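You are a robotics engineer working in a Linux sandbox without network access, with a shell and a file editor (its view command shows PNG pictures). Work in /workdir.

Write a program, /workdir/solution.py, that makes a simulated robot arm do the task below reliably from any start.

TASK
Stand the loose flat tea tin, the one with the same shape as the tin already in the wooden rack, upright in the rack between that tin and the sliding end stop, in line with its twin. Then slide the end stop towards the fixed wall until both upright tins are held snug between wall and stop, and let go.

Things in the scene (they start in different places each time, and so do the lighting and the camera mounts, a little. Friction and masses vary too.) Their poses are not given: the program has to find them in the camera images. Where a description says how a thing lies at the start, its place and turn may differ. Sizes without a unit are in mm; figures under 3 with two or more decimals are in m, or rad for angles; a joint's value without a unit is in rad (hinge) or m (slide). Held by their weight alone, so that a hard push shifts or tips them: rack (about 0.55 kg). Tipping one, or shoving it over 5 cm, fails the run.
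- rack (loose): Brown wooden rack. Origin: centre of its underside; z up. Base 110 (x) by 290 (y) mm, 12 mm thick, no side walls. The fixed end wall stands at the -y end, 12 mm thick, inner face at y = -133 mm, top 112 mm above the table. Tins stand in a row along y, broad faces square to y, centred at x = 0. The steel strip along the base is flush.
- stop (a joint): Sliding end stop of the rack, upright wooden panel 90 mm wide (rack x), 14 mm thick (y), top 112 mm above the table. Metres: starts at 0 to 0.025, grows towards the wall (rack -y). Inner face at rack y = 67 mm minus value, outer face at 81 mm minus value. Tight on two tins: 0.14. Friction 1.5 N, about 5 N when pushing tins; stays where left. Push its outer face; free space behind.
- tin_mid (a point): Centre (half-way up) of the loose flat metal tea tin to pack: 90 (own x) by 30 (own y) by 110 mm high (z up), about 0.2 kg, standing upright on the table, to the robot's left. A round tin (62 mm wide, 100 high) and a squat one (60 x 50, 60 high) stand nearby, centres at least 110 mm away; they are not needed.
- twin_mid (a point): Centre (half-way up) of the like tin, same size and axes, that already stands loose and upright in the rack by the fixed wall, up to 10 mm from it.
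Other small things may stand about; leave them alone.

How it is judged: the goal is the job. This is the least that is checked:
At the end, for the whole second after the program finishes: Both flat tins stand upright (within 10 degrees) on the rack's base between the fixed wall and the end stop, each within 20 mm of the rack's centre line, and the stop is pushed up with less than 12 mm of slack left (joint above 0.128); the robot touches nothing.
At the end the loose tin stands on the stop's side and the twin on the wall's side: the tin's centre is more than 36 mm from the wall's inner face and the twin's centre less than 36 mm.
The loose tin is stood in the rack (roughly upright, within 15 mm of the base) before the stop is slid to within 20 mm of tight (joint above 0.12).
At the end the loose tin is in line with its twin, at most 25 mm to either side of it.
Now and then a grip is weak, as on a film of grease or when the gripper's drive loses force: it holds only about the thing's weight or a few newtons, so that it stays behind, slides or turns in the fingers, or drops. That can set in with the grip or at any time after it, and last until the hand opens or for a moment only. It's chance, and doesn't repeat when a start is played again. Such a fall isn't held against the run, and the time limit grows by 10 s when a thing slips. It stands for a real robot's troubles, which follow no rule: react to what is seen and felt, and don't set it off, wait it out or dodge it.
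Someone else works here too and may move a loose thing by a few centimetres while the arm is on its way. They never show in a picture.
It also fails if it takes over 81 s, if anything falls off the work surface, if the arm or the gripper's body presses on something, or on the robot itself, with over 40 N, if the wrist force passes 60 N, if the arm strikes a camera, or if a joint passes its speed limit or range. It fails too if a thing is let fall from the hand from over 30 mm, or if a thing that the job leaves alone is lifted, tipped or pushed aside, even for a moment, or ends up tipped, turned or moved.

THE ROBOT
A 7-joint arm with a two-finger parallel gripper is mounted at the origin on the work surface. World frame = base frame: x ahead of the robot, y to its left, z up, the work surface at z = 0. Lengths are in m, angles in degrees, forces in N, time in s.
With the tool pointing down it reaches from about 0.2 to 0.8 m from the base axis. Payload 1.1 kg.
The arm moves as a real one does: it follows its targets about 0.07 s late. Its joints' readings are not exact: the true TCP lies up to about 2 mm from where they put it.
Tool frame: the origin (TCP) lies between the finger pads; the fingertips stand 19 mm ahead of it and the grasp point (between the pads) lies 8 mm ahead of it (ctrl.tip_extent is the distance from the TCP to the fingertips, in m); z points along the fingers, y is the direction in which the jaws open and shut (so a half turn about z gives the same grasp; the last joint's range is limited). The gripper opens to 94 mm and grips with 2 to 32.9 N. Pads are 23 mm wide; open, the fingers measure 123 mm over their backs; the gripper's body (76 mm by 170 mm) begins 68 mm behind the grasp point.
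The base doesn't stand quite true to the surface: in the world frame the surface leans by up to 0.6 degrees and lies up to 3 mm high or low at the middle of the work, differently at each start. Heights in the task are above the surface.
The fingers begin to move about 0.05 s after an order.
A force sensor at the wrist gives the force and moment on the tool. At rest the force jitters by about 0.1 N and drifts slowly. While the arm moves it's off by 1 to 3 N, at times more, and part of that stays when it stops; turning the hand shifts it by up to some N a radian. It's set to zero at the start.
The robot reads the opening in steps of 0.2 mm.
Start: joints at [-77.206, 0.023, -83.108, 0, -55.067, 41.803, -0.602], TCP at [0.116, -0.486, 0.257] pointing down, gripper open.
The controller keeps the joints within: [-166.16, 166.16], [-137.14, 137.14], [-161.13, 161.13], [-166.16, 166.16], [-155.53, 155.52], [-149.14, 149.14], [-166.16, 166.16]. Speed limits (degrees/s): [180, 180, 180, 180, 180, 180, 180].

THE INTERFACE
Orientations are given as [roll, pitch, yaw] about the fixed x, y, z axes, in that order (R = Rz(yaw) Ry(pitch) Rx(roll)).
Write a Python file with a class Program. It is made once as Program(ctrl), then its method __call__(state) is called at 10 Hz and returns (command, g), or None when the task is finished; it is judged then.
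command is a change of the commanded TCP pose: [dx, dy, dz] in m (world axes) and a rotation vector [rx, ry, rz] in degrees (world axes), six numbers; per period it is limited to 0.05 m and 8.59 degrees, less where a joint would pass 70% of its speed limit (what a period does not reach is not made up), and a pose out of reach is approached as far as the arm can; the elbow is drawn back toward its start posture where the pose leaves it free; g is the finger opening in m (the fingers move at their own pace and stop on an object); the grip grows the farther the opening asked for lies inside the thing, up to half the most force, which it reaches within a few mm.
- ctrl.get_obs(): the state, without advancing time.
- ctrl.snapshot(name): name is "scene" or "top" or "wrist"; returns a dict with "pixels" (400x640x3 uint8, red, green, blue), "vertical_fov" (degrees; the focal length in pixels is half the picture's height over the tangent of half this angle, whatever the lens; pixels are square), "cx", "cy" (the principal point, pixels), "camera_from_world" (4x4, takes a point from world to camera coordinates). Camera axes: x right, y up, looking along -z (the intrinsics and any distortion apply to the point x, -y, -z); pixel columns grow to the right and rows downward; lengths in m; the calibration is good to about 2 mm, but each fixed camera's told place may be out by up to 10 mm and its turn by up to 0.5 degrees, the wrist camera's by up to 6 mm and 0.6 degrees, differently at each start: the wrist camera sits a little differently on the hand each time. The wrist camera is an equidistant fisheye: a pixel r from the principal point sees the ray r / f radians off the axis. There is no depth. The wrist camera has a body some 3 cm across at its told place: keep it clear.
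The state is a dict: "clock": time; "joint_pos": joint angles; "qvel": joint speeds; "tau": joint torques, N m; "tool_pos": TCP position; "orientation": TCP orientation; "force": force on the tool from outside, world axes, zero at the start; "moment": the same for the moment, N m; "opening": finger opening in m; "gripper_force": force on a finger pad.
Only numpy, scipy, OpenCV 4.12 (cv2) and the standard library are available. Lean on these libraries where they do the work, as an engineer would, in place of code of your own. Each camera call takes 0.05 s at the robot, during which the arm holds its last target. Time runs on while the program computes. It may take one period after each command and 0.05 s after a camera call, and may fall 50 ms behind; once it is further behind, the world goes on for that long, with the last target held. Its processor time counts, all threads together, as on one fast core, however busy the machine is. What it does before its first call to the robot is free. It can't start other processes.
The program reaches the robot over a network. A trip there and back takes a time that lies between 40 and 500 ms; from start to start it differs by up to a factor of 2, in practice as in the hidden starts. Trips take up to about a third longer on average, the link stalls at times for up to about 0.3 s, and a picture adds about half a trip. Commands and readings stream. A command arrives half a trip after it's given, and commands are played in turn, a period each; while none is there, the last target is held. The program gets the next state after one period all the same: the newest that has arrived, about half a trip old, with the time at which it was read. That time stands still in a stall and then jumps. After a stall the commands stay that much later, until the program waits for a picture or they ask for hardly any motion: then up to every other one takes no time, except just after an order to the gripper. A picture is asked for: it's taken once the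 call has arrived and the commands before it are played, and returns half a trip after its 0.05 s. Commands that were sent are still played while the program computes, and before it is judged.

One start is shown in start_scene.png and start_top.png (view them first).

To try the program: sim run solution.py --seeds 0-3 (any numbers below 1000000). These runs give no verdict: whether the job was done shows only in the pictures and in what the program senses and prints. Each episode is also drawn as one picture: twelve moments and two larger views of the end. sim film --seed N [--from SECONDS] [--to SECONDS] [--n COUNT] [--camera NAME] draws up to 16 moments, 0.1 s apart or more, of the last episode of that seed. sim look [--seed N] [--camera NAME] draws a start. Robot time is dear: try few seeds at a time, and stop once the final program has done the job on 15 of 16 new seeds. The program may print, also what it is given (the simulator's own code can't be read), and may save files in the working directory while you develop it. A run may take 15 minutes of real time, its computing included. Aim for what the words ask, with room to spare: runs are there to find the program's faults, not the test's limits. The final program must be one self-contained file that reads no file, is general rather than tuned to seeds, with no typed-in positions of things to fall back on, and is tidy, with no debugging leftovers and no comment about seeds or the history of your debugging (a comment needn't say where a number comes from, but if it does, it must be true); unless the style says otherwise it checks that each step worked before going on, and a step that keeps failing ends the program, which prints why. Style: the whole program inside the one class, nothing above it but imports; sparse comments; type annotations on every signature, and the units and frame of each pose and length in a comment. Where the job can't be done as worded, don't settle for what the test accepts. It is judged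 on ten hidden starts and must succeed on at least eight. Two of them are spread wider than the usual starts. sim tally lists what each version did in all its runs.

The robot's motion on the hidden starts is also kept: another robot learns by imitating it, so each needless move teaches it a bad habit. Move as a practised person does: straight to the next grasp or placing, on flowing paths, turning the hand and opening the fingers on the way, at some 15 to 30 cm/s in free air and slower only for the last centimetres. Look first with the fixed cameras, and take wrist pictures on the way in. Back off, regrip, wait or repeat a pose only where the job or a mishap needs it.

View /workdir/start_scene.png

View /workdir/start_top.png

```bash
cd /workdir; ls -la; sim --help; sim run --help; sim look --help; sim film --help; nproc; python3 --version
```

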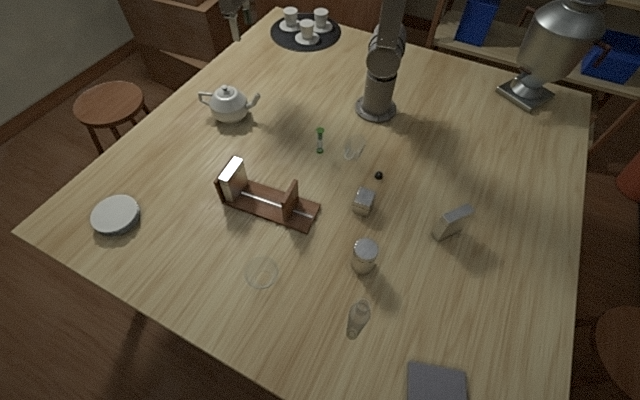

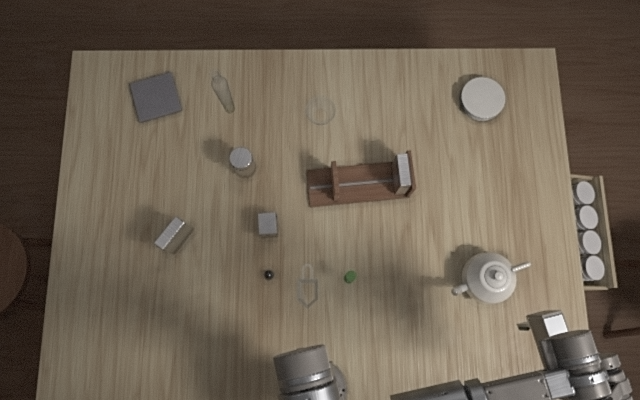

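```text
total 704
drwxr-xr-x  3 agent agent   4096 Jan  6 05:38 .
drwxr-xr-x 23 root  root    4096 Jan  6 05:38 ..
drwxr-xr-x  2 agent agent   4096 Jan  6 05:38 pics
-rw-r--r--  1 agent agent 376352 Jan  1  1970 start_scene.png
-rw-r--r--  1 agent agent 329077 Jan  1  1970 start_top.png
usage: sim [-h] {run,look,film,tally} ...

positional arguments:
  {run,look,film,tally}

options:
  -h, --help            show this help message and exit
usage: sim run [-h] [--seeds SEEDS] [--film] program

positional arguments:
  program

options:
  -h, --help     show this help message and exit
  --seeds SEEDS
  --film
usage: sim look [-h] [--seed SEED] [--camera CAMERA]

options:
  -h, --help       show this help message and exit
  --seed SEED
  --camera CAMERA
usage: sim film [-h] [--seed SEED] [--from START] [--to STOP] [--n N]
                [--camera CAMERA]

options:
  -h, --help       show this help message and exit
  --seed SEED
  --from START
  --to STOP
  --n N
  --camera CAMERA
4
Python 3.13.15
```

```bash
cd /workdir; sim look --seed 0; sim look --seed 1 --camera top; sim look --seed 1 --camera wrist; ls -la pics; sim tally; python3 -c "import cv2,scipy,numpy;print(cv2.__version__,scipy.__version__,numpy.__version__)"; pip list 2>/dev/null
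```

```text
picture: /workdir/pics/look_1.png
picture: /workdir/pics/look_2.png
picture: /workdir/pics/look_3.png
total 1036
drwxr-xr-x 2 agent agent   4096 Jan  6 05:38 .
drwxr-xr-x 3 agent agent   4096 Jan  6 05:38 ..
-rw-r--r-- 1 agent agent 370582 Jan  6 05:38 look_1.png
-rw-r--r-- 1 agent agent 325171 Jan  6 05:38 look_2.png
-rw-r--r-- 1 agent agent 349644 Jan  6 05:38 look_3.png
no runs yet
4.12.0 1.16.1 2.3.5
```

View /workdir/pics/look_1.png

View /workdir/pics/look_2.png

View /workdir/pics/look_3.png

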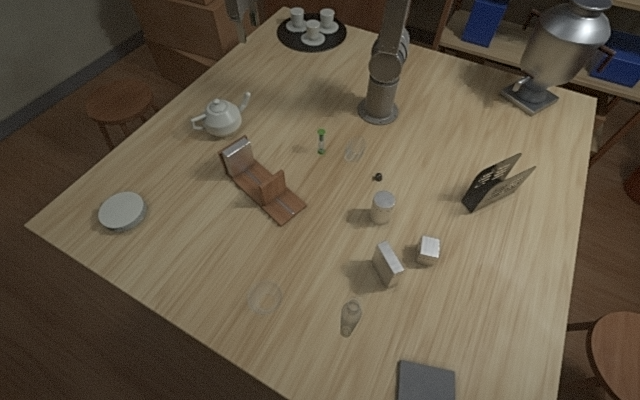

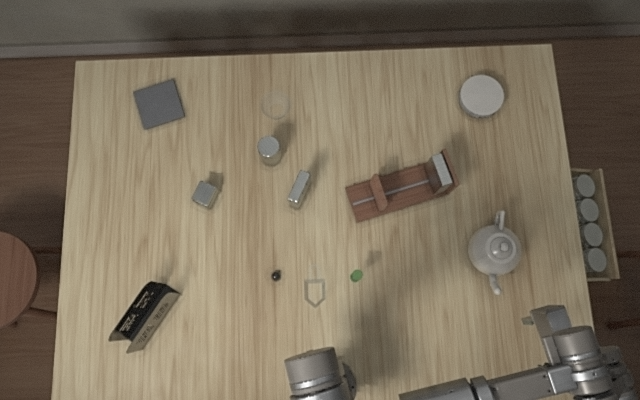

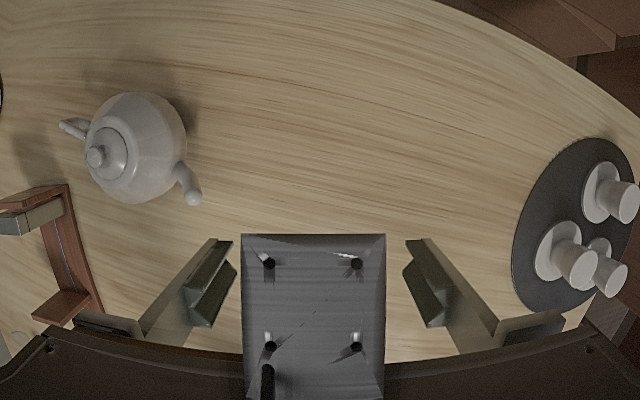

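```bash
mkdir -p /workdir/dev /workdir/data; cd /workdir; cat > dev/probe.py <<'E'
import numpy as np, pickle, os, glob, time
class Program:
    def __init__(self, ctrl):
        self.c=ctrl
    def __call__(self, s):
        d={'state':s}
        for n in ('top','scene','wrist'):
            d[n]=self.c.snapshot(n)
            print(n, self.c.get_obs()['clock'])
        k=len(glob.glob('/workdir/data/start_*.pkl'))
        pickle.dump(d,open(f'/workdir/data/start_{k:03d}.pkl','wb'))
        if k==0:
            print(s, self.c.tip_extent, [a for a in dir(self.c) if not a.startswith('_')])
            for n in ('top','scene','wrist'): print({k:v for k,v in d[n].items() if k!='pixels'})
        return None
E
time sim run dev/probe.py --seeds 0-1; ls data pics
```

```text
seed 0: ran (2.21 s)
  peaks (forces smoothed over 0.04 s; joint_speed as a share of its limit): {'wrist_N': 0.02, 'joint_speed': 0.0}
  printed:
    top 0.1917
    scene 0.5167
    wrist 0.825
    {'clock': 0.0, 'joint_pos': array([-7.72066775e+01,  5.55103446e-02, -8.31652609e+01,  5.40747042e-03,
           -5.50797215e+01,  4.18015585e+01, -6.00295786e-01]), 'qvel': array([-0.13909111, -0.06566783, -0.08681796, -0.00887339,  0.04753184,
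            0.25365238,  0.02961206]), 'tau': array([-3.65019469e-02, -2.02085498e+01,  1.58082628e+01, -4.34178906e-01,
            1.36742622e+00, -1.47258039e-02,  7.96240715e-03]), 'tool_pos': array([ 0.11578576, -0.48599279,  0.25668706]), 'orientation': array([ 1.79993561e+02, -1.01989334e-01,  1.03394267e+02]), 'force': array([0., 0., 0.]), 'moment': array([-0.00253442, -0.00163936, -0.00381217]), 'gripper_force': 0.0, 'opening': 0.09405} 0.019 ['PlanningError', 'get_obs', 'snapshot', 'tip_extent']
    {'vertical_fov': 42.44917516988613, 'cx': 317.7251025184942, 'cy': 195.20578547563645, 'camera_from_world': array([[-0.02457637, -0.99966526, -0.00808478,  0.01113149],
           [ 0.97738822, -0.02572611,  0.20988196, -0.52460068],
           [-0.21001969, -0.00274383,  0.97769331, -1.3818476 ],
           [ 0.        ,  0.        ,  0.        ,  1.        ]])}
    {'vertical_fov': 61.303511998869986, 'cx': 317.89120780423957, 'cy': 198.26188856557332, 'camera_from_world': array([[-0.47782362,  0.8783238 ,  0.01522782,  0.22646676],
           [-0.72542681, -0.40430259,  0.55704162,  0.3331631 ],
           [ 0.49541956,  0.25512098,  0.83034496, -1.33063727],
           [ 0.        ,  0.        ,  0.        ,  1.        ]])}
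    {'vertical_fov': 65.70646984690485, 'cx': 322.51063746142574, 'cy': 199.0888270925954, 'camera_from_world': array([[-9.72579059e-01, -2.32572175e-01, -3.96125367e-04,
             1.50186126e-03],
           [ 2.23743944e-01, -9.35193284e-01, -2.74503497e-01,
            -4.44399018e-01],
           [ 6.34714215e-02, -2.67064983e-01,  9.61586020e-01,
            -5.32577802e-01],
           [ 0.00000000e+00,  0.00000000e+00,  0.00000000e+00,
             1.00000000e+00]])}
seed 1: ran (2.36 s)
  peaks (forces smoothed over 0.04 s; joint_speed as a share of its limit): {'wrist_N': 0.02, 'joint_speed': 0.0}
  printed:
    top 0.2333
    scene 0.6167
    wrist 0.9667
2 run
data:
start_000.pkl
start_001.pkl

pics:
look_1.png
look_2.png
look_3.png

real	0m3.665s
user	0m0.024s
sys	0m0.013s
```

```bash
cd /workdir; sim run dev/probe.py --seeds 2-23 | grep -E "seed|top"; cat > dev/mont.py <<'E'
import pickle,glob,cv2,numpy as np
fs=sorted(glob.glob('/workdir/data/start_*.pkl'))
for cam in ('top','scene'):
  for b in range(0,len(fs),12):
    ims=[]
    for f in fs[b:b+12]:
        im=pickle.load(open(f,'rb'))[cam]['pixels'][:,:,::-1].copy()
        cv2.putText(im,f[-7:-4],(5,20),0,.7,(0,255,255),2); ims.append(im)
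    while len(ims)%3: ims.append(ims[0]*0)
    cv2.imwrite(f'/workdir/pics/m_{cam}{b//12}.png',np.vstack([np.hstack(ims[i:i+3]) for i in range(0,len(ims),3)]))
E
python3 dev/mont.py
```

View /workdir/pics/m_top0.png

View /workdir/pics/m_top1.png

View /workdir/pics/m_scene0.png

```text
seed 2: ran (2.33 s)
    top 0.275
seed 3: ran (2.21 s)
    top 0.2083
seed 4: ran (1.95 s)
    top 0.1667
seed 5: ran (2.38 s)
    top 0.425
seed 6: ran (2.18 s)
    top 0.175
seed 7: ran (2.01 s)
    top 0.1583
seed 8: ran (2.23 s)
    top 0.2417
seed 9: ran (2.3 s)
    top 0.225
seed 10: ran (1.99 s)
    top 0.1833
seed 11: ran (2.19 s)
    top 0.2333
seed 12: ran (2.2 s)
    top 0.2
seed 13: ran (2.0 s)
    top 0.15
seed 14: ran (1.93 s)
    top 0.175
seed 15: ran (2.01 s)
    top 0.1917
seed 16: ran (1.92 s)
    top 0.15
seed 17: ran (2.3 s)
    top 0.2417
seed 18: ran (2.11 s)
    top 0.1917
seed 19: ran (2.17 s)
    top 0.2917
seed 20: ran (2.01 s)
    top 0.1833
seed 21: ran (2.28 s)
    top 0.2417
seed 22: ran (2.02 s)
    top 0.1833
seed 23: ran (2.26 s)
    top 0.225
```

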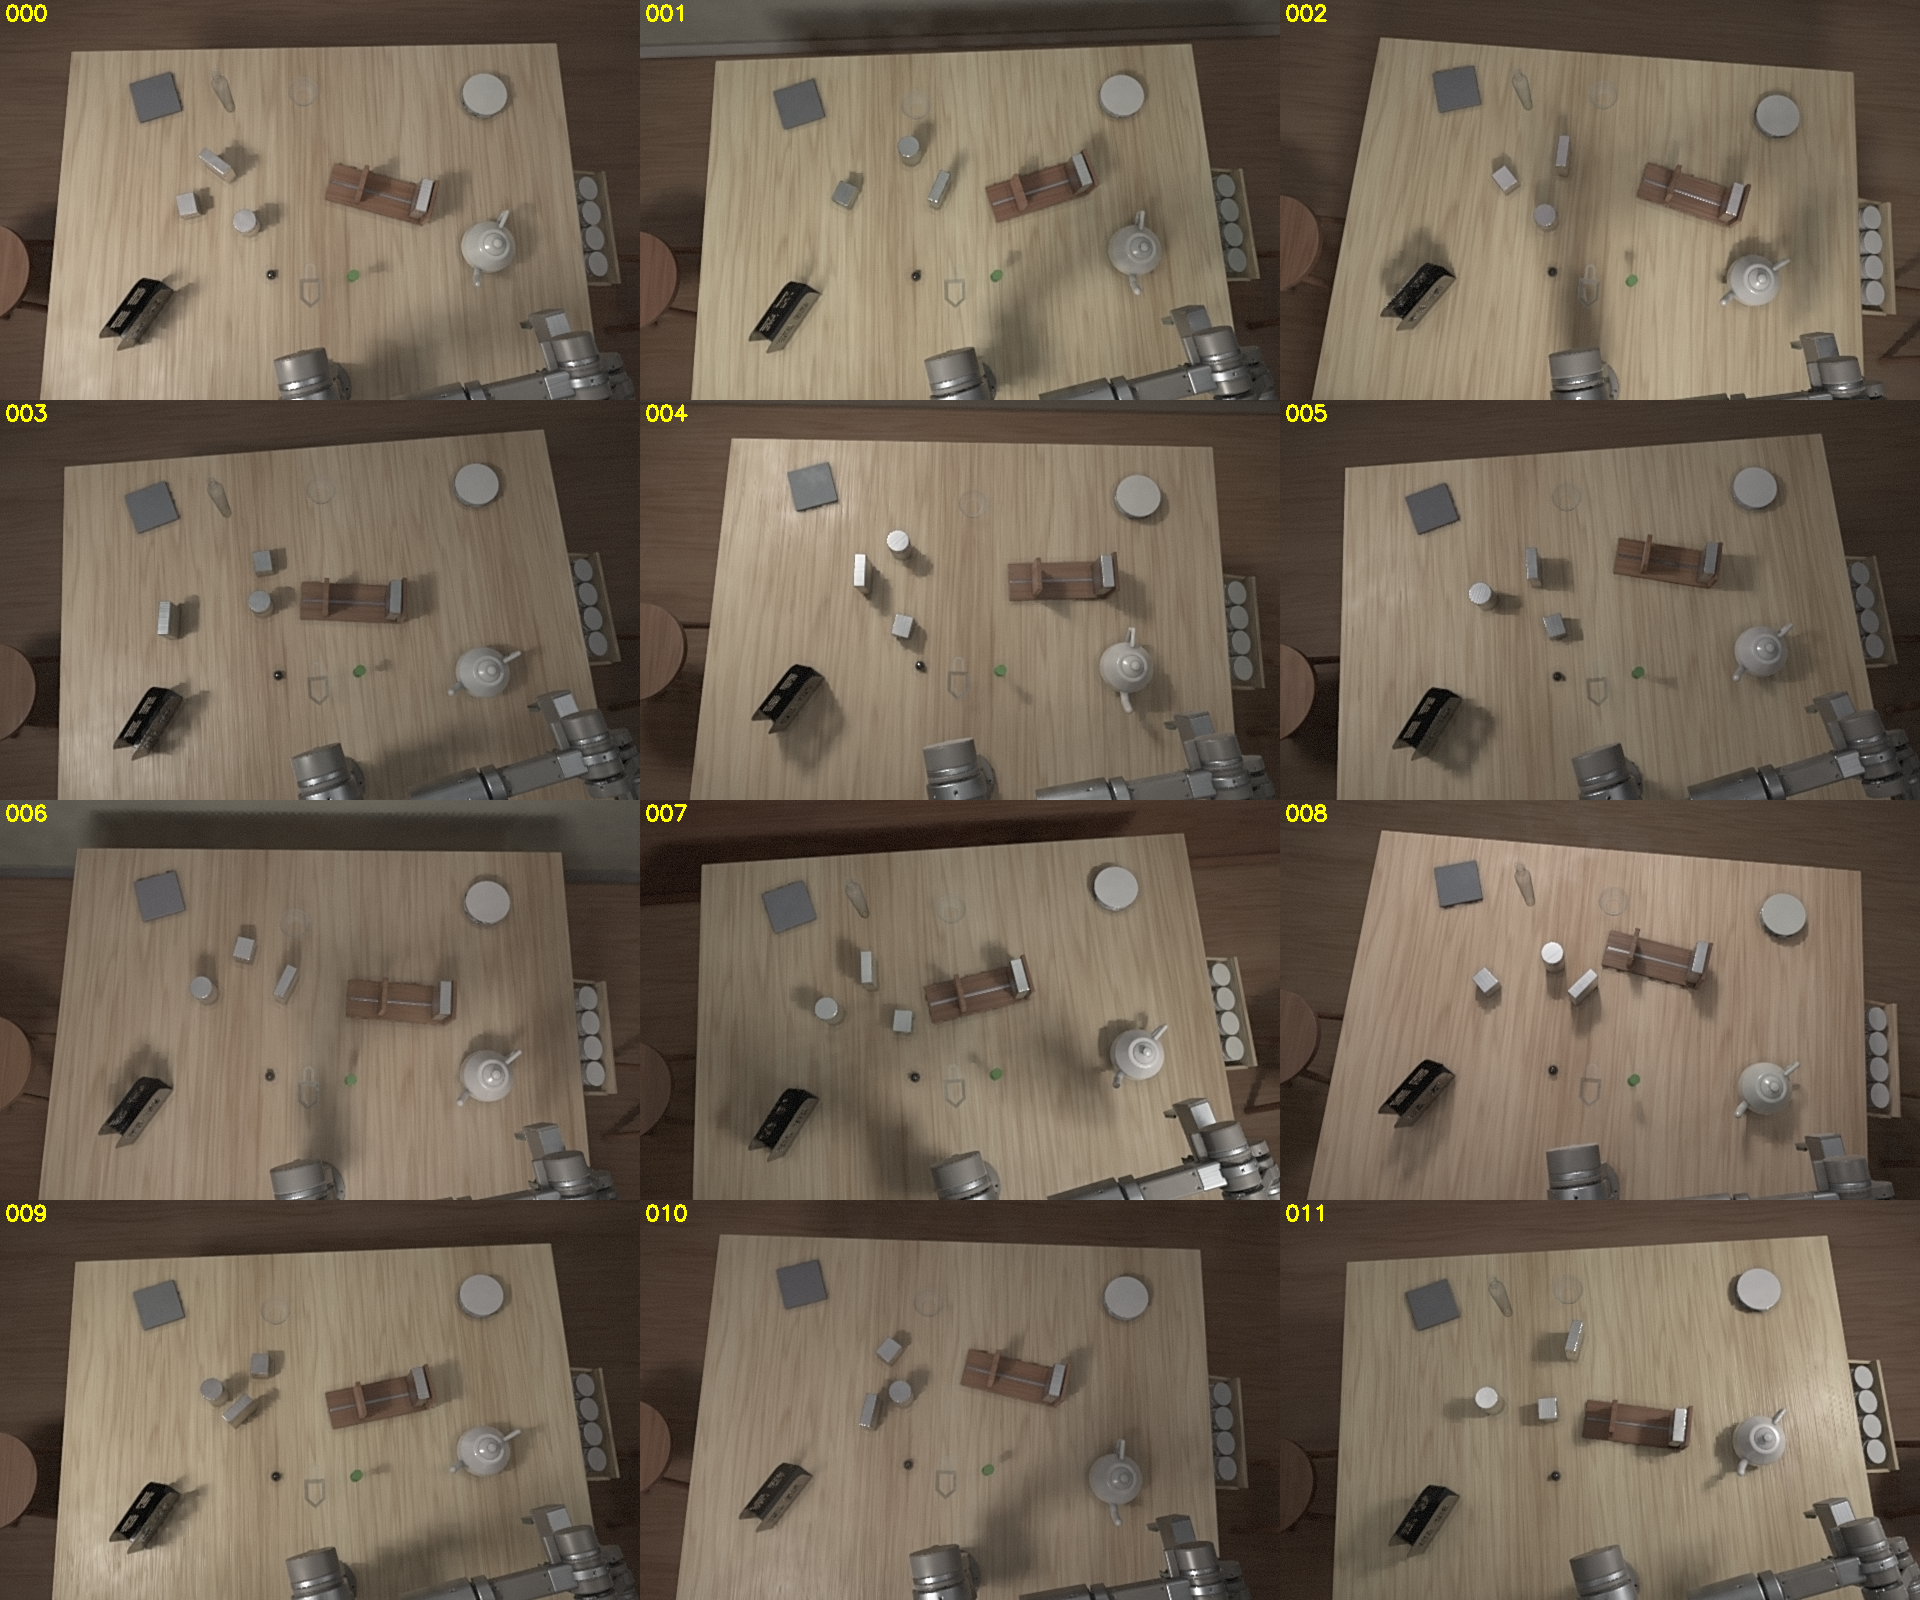

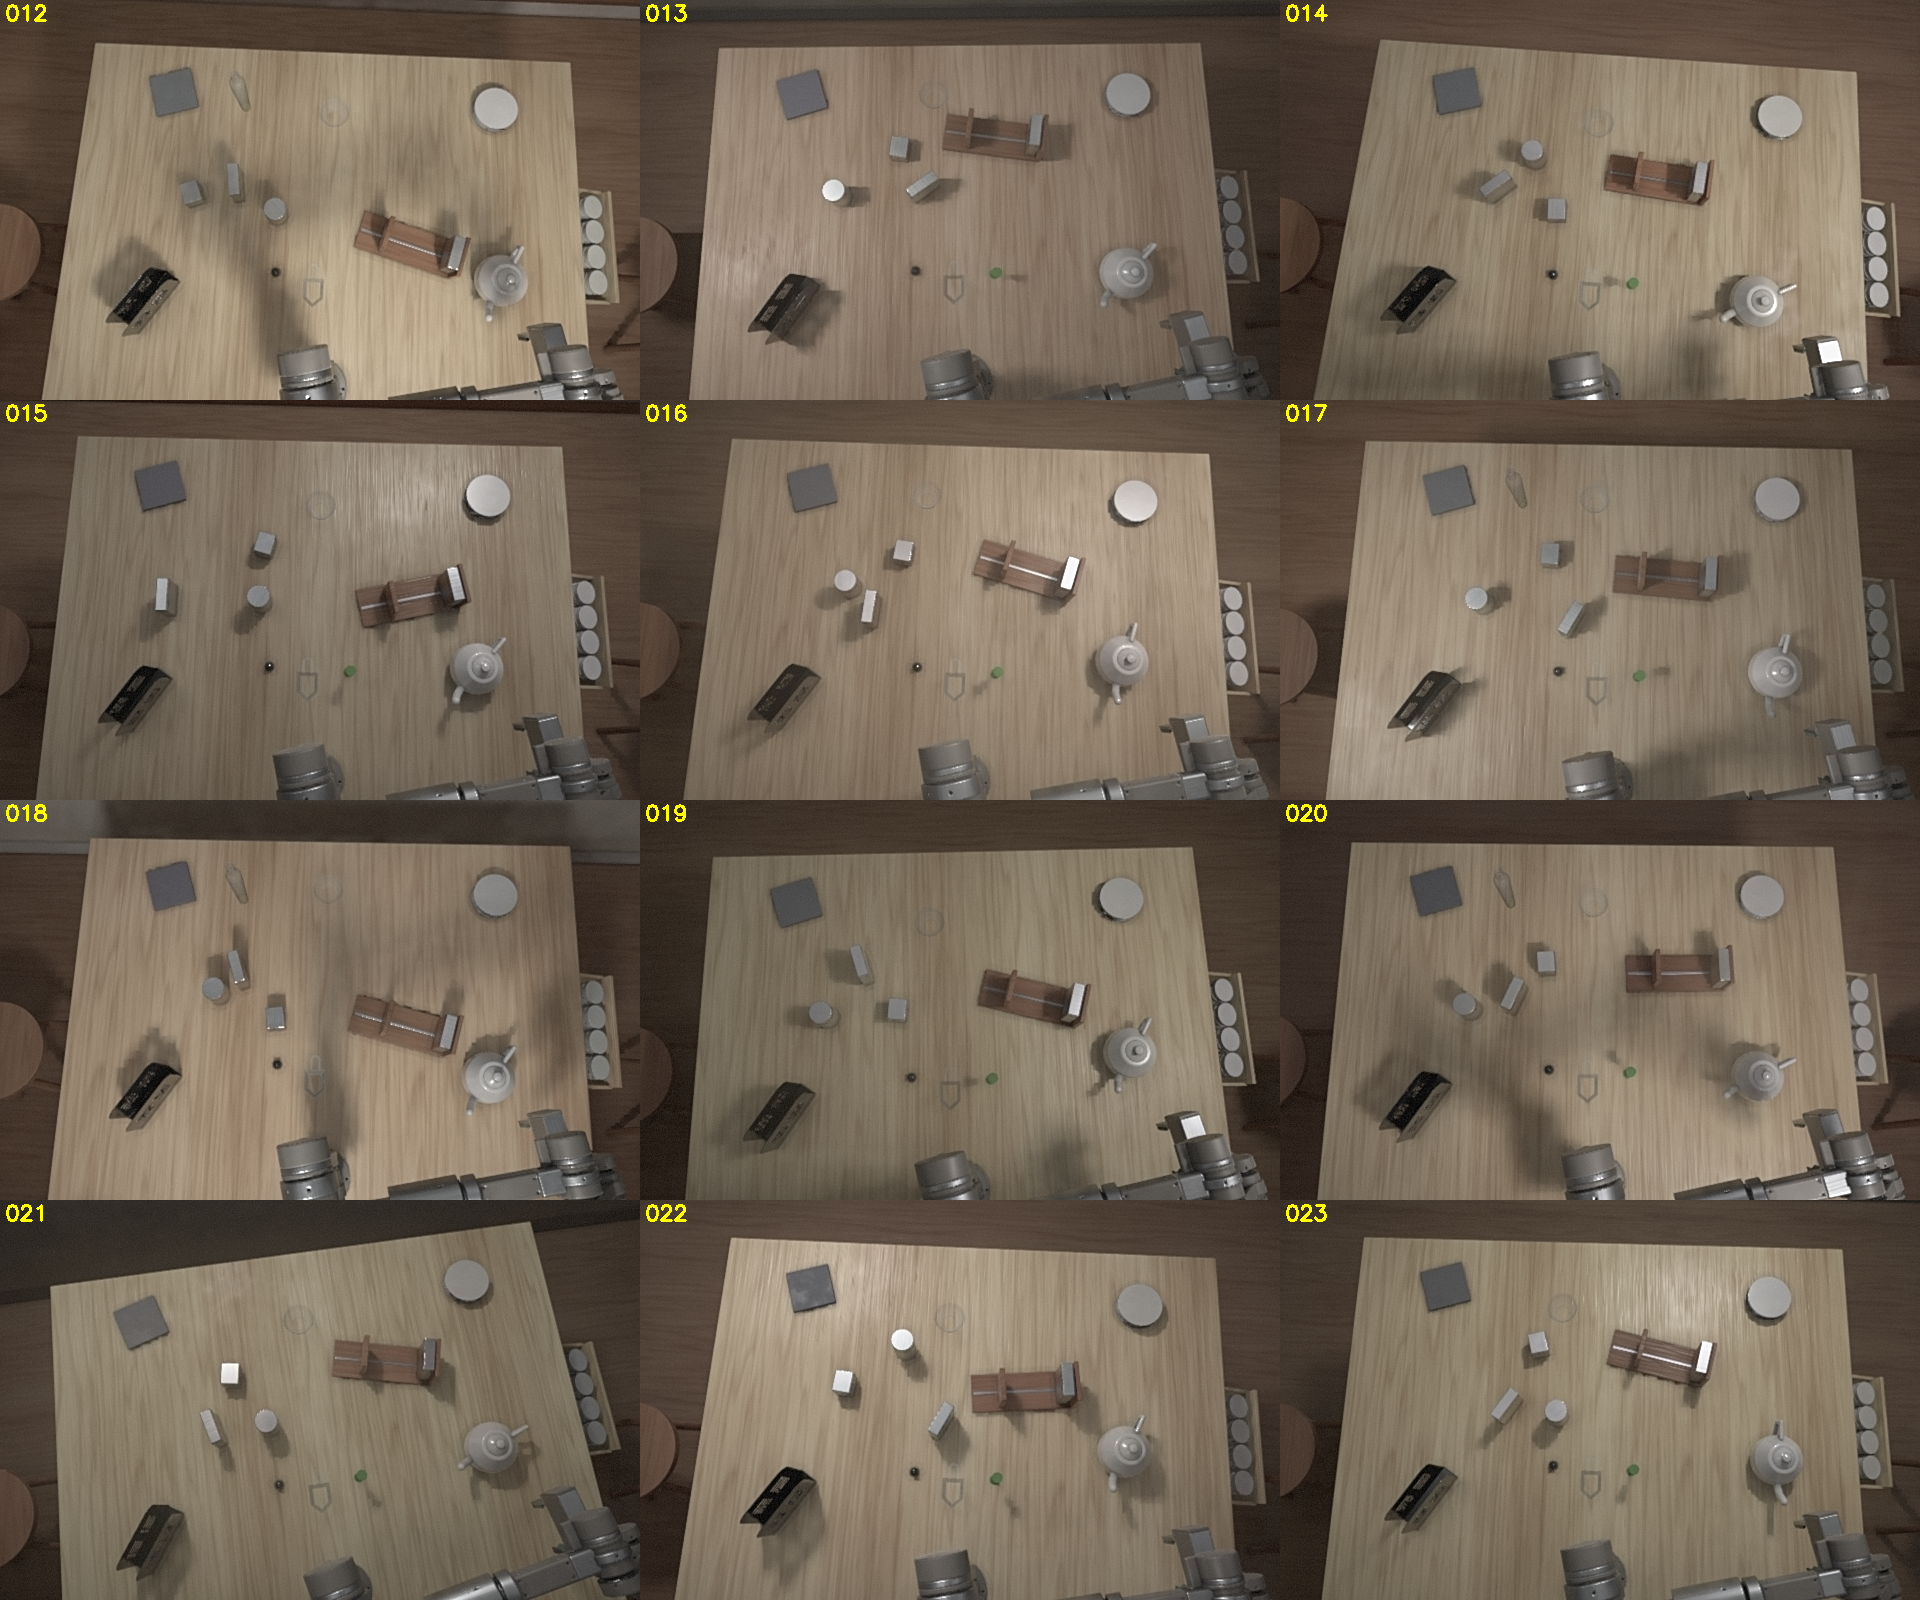

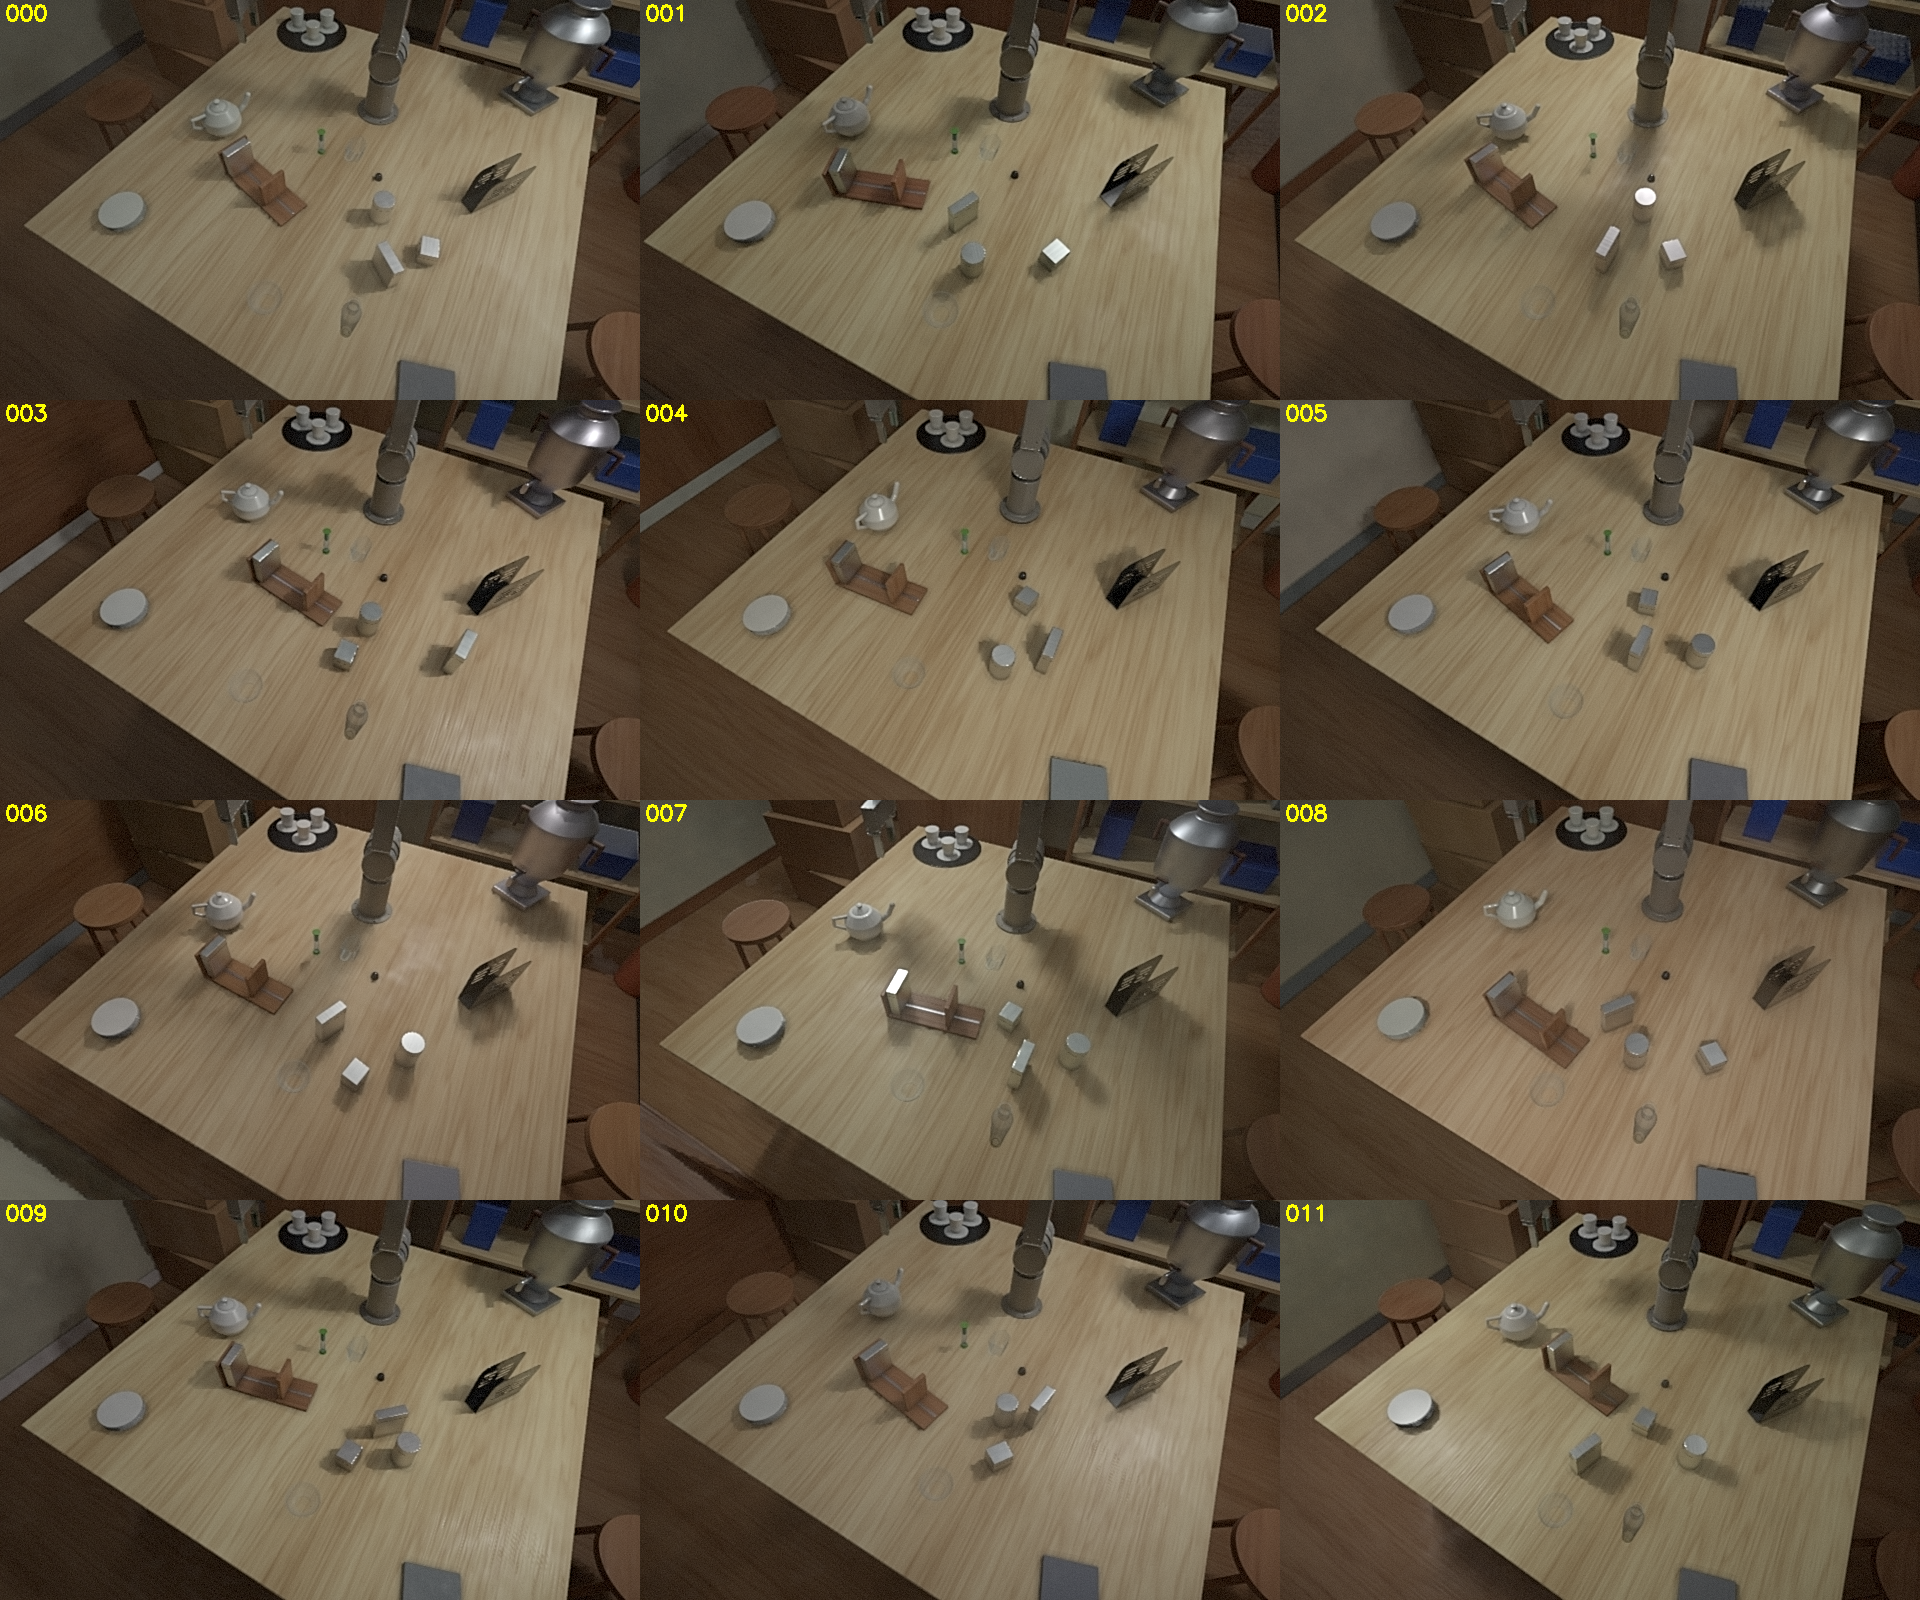

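```bash
cd /workdir; cat > dev/z.py <<'E'
import pickle,cv2,numpy as np
rows=[]
for k in (0,9,12,19):
    d=pickle.load(open(f'data/start_{k:03d}.pkl','rb'))
    im=d['top']['pixels'][120:280,150:480]
    lab=cv2.cvtColor(cv2.GaussianBlur(im,(0,0),.7),cv2.COLOR_RGB2LAB).astype(float)
    f=cv2.GaussianBlur(im.astype(np.float32),(0,0),.7)+4
    a=np.log(f[...,2]/f[...,0]); b=np.log(f[...,0]*f[...,2]/f[...,1]**2)
    ch=np.dstack([np.clip((a+.9)*255,0,255),np.clip((a+.9)*255,0,255),np.clip((b+.2)*500,0,255)]).astype(np.uint8)
    rows.append(np.hstack([cv2.resize(x,None,fx=3,fy=3,interpolation=cv2.INTER_CUBIC) for x in (im[:,:,::-1],ch)]))
cv2.imwrite('pics/z.png',np.vstack(rows))
d=pickle.load(open(f'data/start_000.pkl','rb'))
from scipy.spatial.transform import Rotation as R
for k in range(6):
    d=pickle.load(open(f'data/start_{k:03d}.pkl','rb'))
    s=d['state'];T=np.eye(4);T[:3,:3]=R.from_euler('xyz',s['orientation'],degrees=True).as_matrix();T[:3,3]=s['tool_pos']
    np.set_printoptions(precision=4,suppress=True)
    print(np.linalg.inv(T)@np.linalg.inv(d['wrist']['camera_from_world']), d['wrist']['vertical_fov'])
    print(np.linalg.inv(d['top']['camera_from_world'])[:3,3],np.linalg.inv(d['scene']['camera_from_world'])[:3,3], s['joint_pos'])
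E
python3 dev/z.py
```

View /workdir/pics/z.png

```text
[[-0.0009 -0.9621 -0.2728 -0.0737]
 [-1.      0.001  -0.      0.0018]
 [ 0.0003  0.2728 -0.9621 -0.1336]
 [ 0.      0.      0.      1.    ]] 65.70646984690485
[ 0.2228 -0.0062  1.4612] [1.0091 0.2753 0.9159] [-77.2067   0.0555 -83.1653   0.0054 -55.0797  41.8016  -0.6003]
[[-0.0009 -0.9621 -0.2727 -0.0737]
 [-1.      0.001  -0.      0.0018]
 [ 0.0003  0.2727 -0.9621 -0.1336]
 [ 0.      0.      0.      1.    ]] 65.70646984690485
[0.2123 0.0149 1.4788] [1.0207 0.2606 0.8651] [-77.2062   0.0564 -83.1665   0.0042 -55.0795  41.8036  -0.6019]
[[-0.0009 -0.9621 -0.2727 -0.0737]
 [-1.      0.0009 -0.      0.0018]
 [ 0.0003  0.2727 -0.9621 -0.1336]
 [ 0.      0.      0.      1.    ]] 65.70646984690485
[0.2107 0.003  1.4829] [1.0299 0.3007 0.8977] [-77.206    0.0565 -83.1656   0.0056 -55.0793  41.8031  -0.603 ]
[[-0.0009 -0.9621 -0.2728 -0.0737]
 [-1.      0.0009 -0.0001  0.0018]
 [ 0.0003  0.2728 -0.9621 -0.1336]
 [ 0.      0.      0.      1.    ]] 65.70646984690485
[0.2124 0.012  1.4662] [1.0174 0.263  0.8972] [-77.2054   0.0553 -83.1663   0.004  -55.0791  41.8023  -0.6032]
[[-0.0009 -0.9621 -0.2727 -0.0737]
 [-1.      0.001  -0.      0.0018]
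 [ 0.0003  0.2727 -0.9621 -0.1336]
 [ 0.      0.      0.      1.    ]] 65.70646984690485
[0.2129 0.0083 1.481 ] [1.0186 0.2726 0.8986] [-77.2052   0.0563 -83.1662   0.0056 -55.0784  41.8032  -0.6011]
[[-0.0009 -0.9621 -0.2727 -0.0737]
 [-1.      0.0009 -0.      0.0018]
 [ 0.0003  0.2727 -0.9621 -0.1336]
 [ 0.      0.      0.      1.    ]] 65.70646984690485
[0.2124 0.0188 1.4852] [1.0254 0.2835 0.8958] [-77.2046   0.0563 -83.1653   0.0054 -55.0804  41.8045  -0.6014]
```

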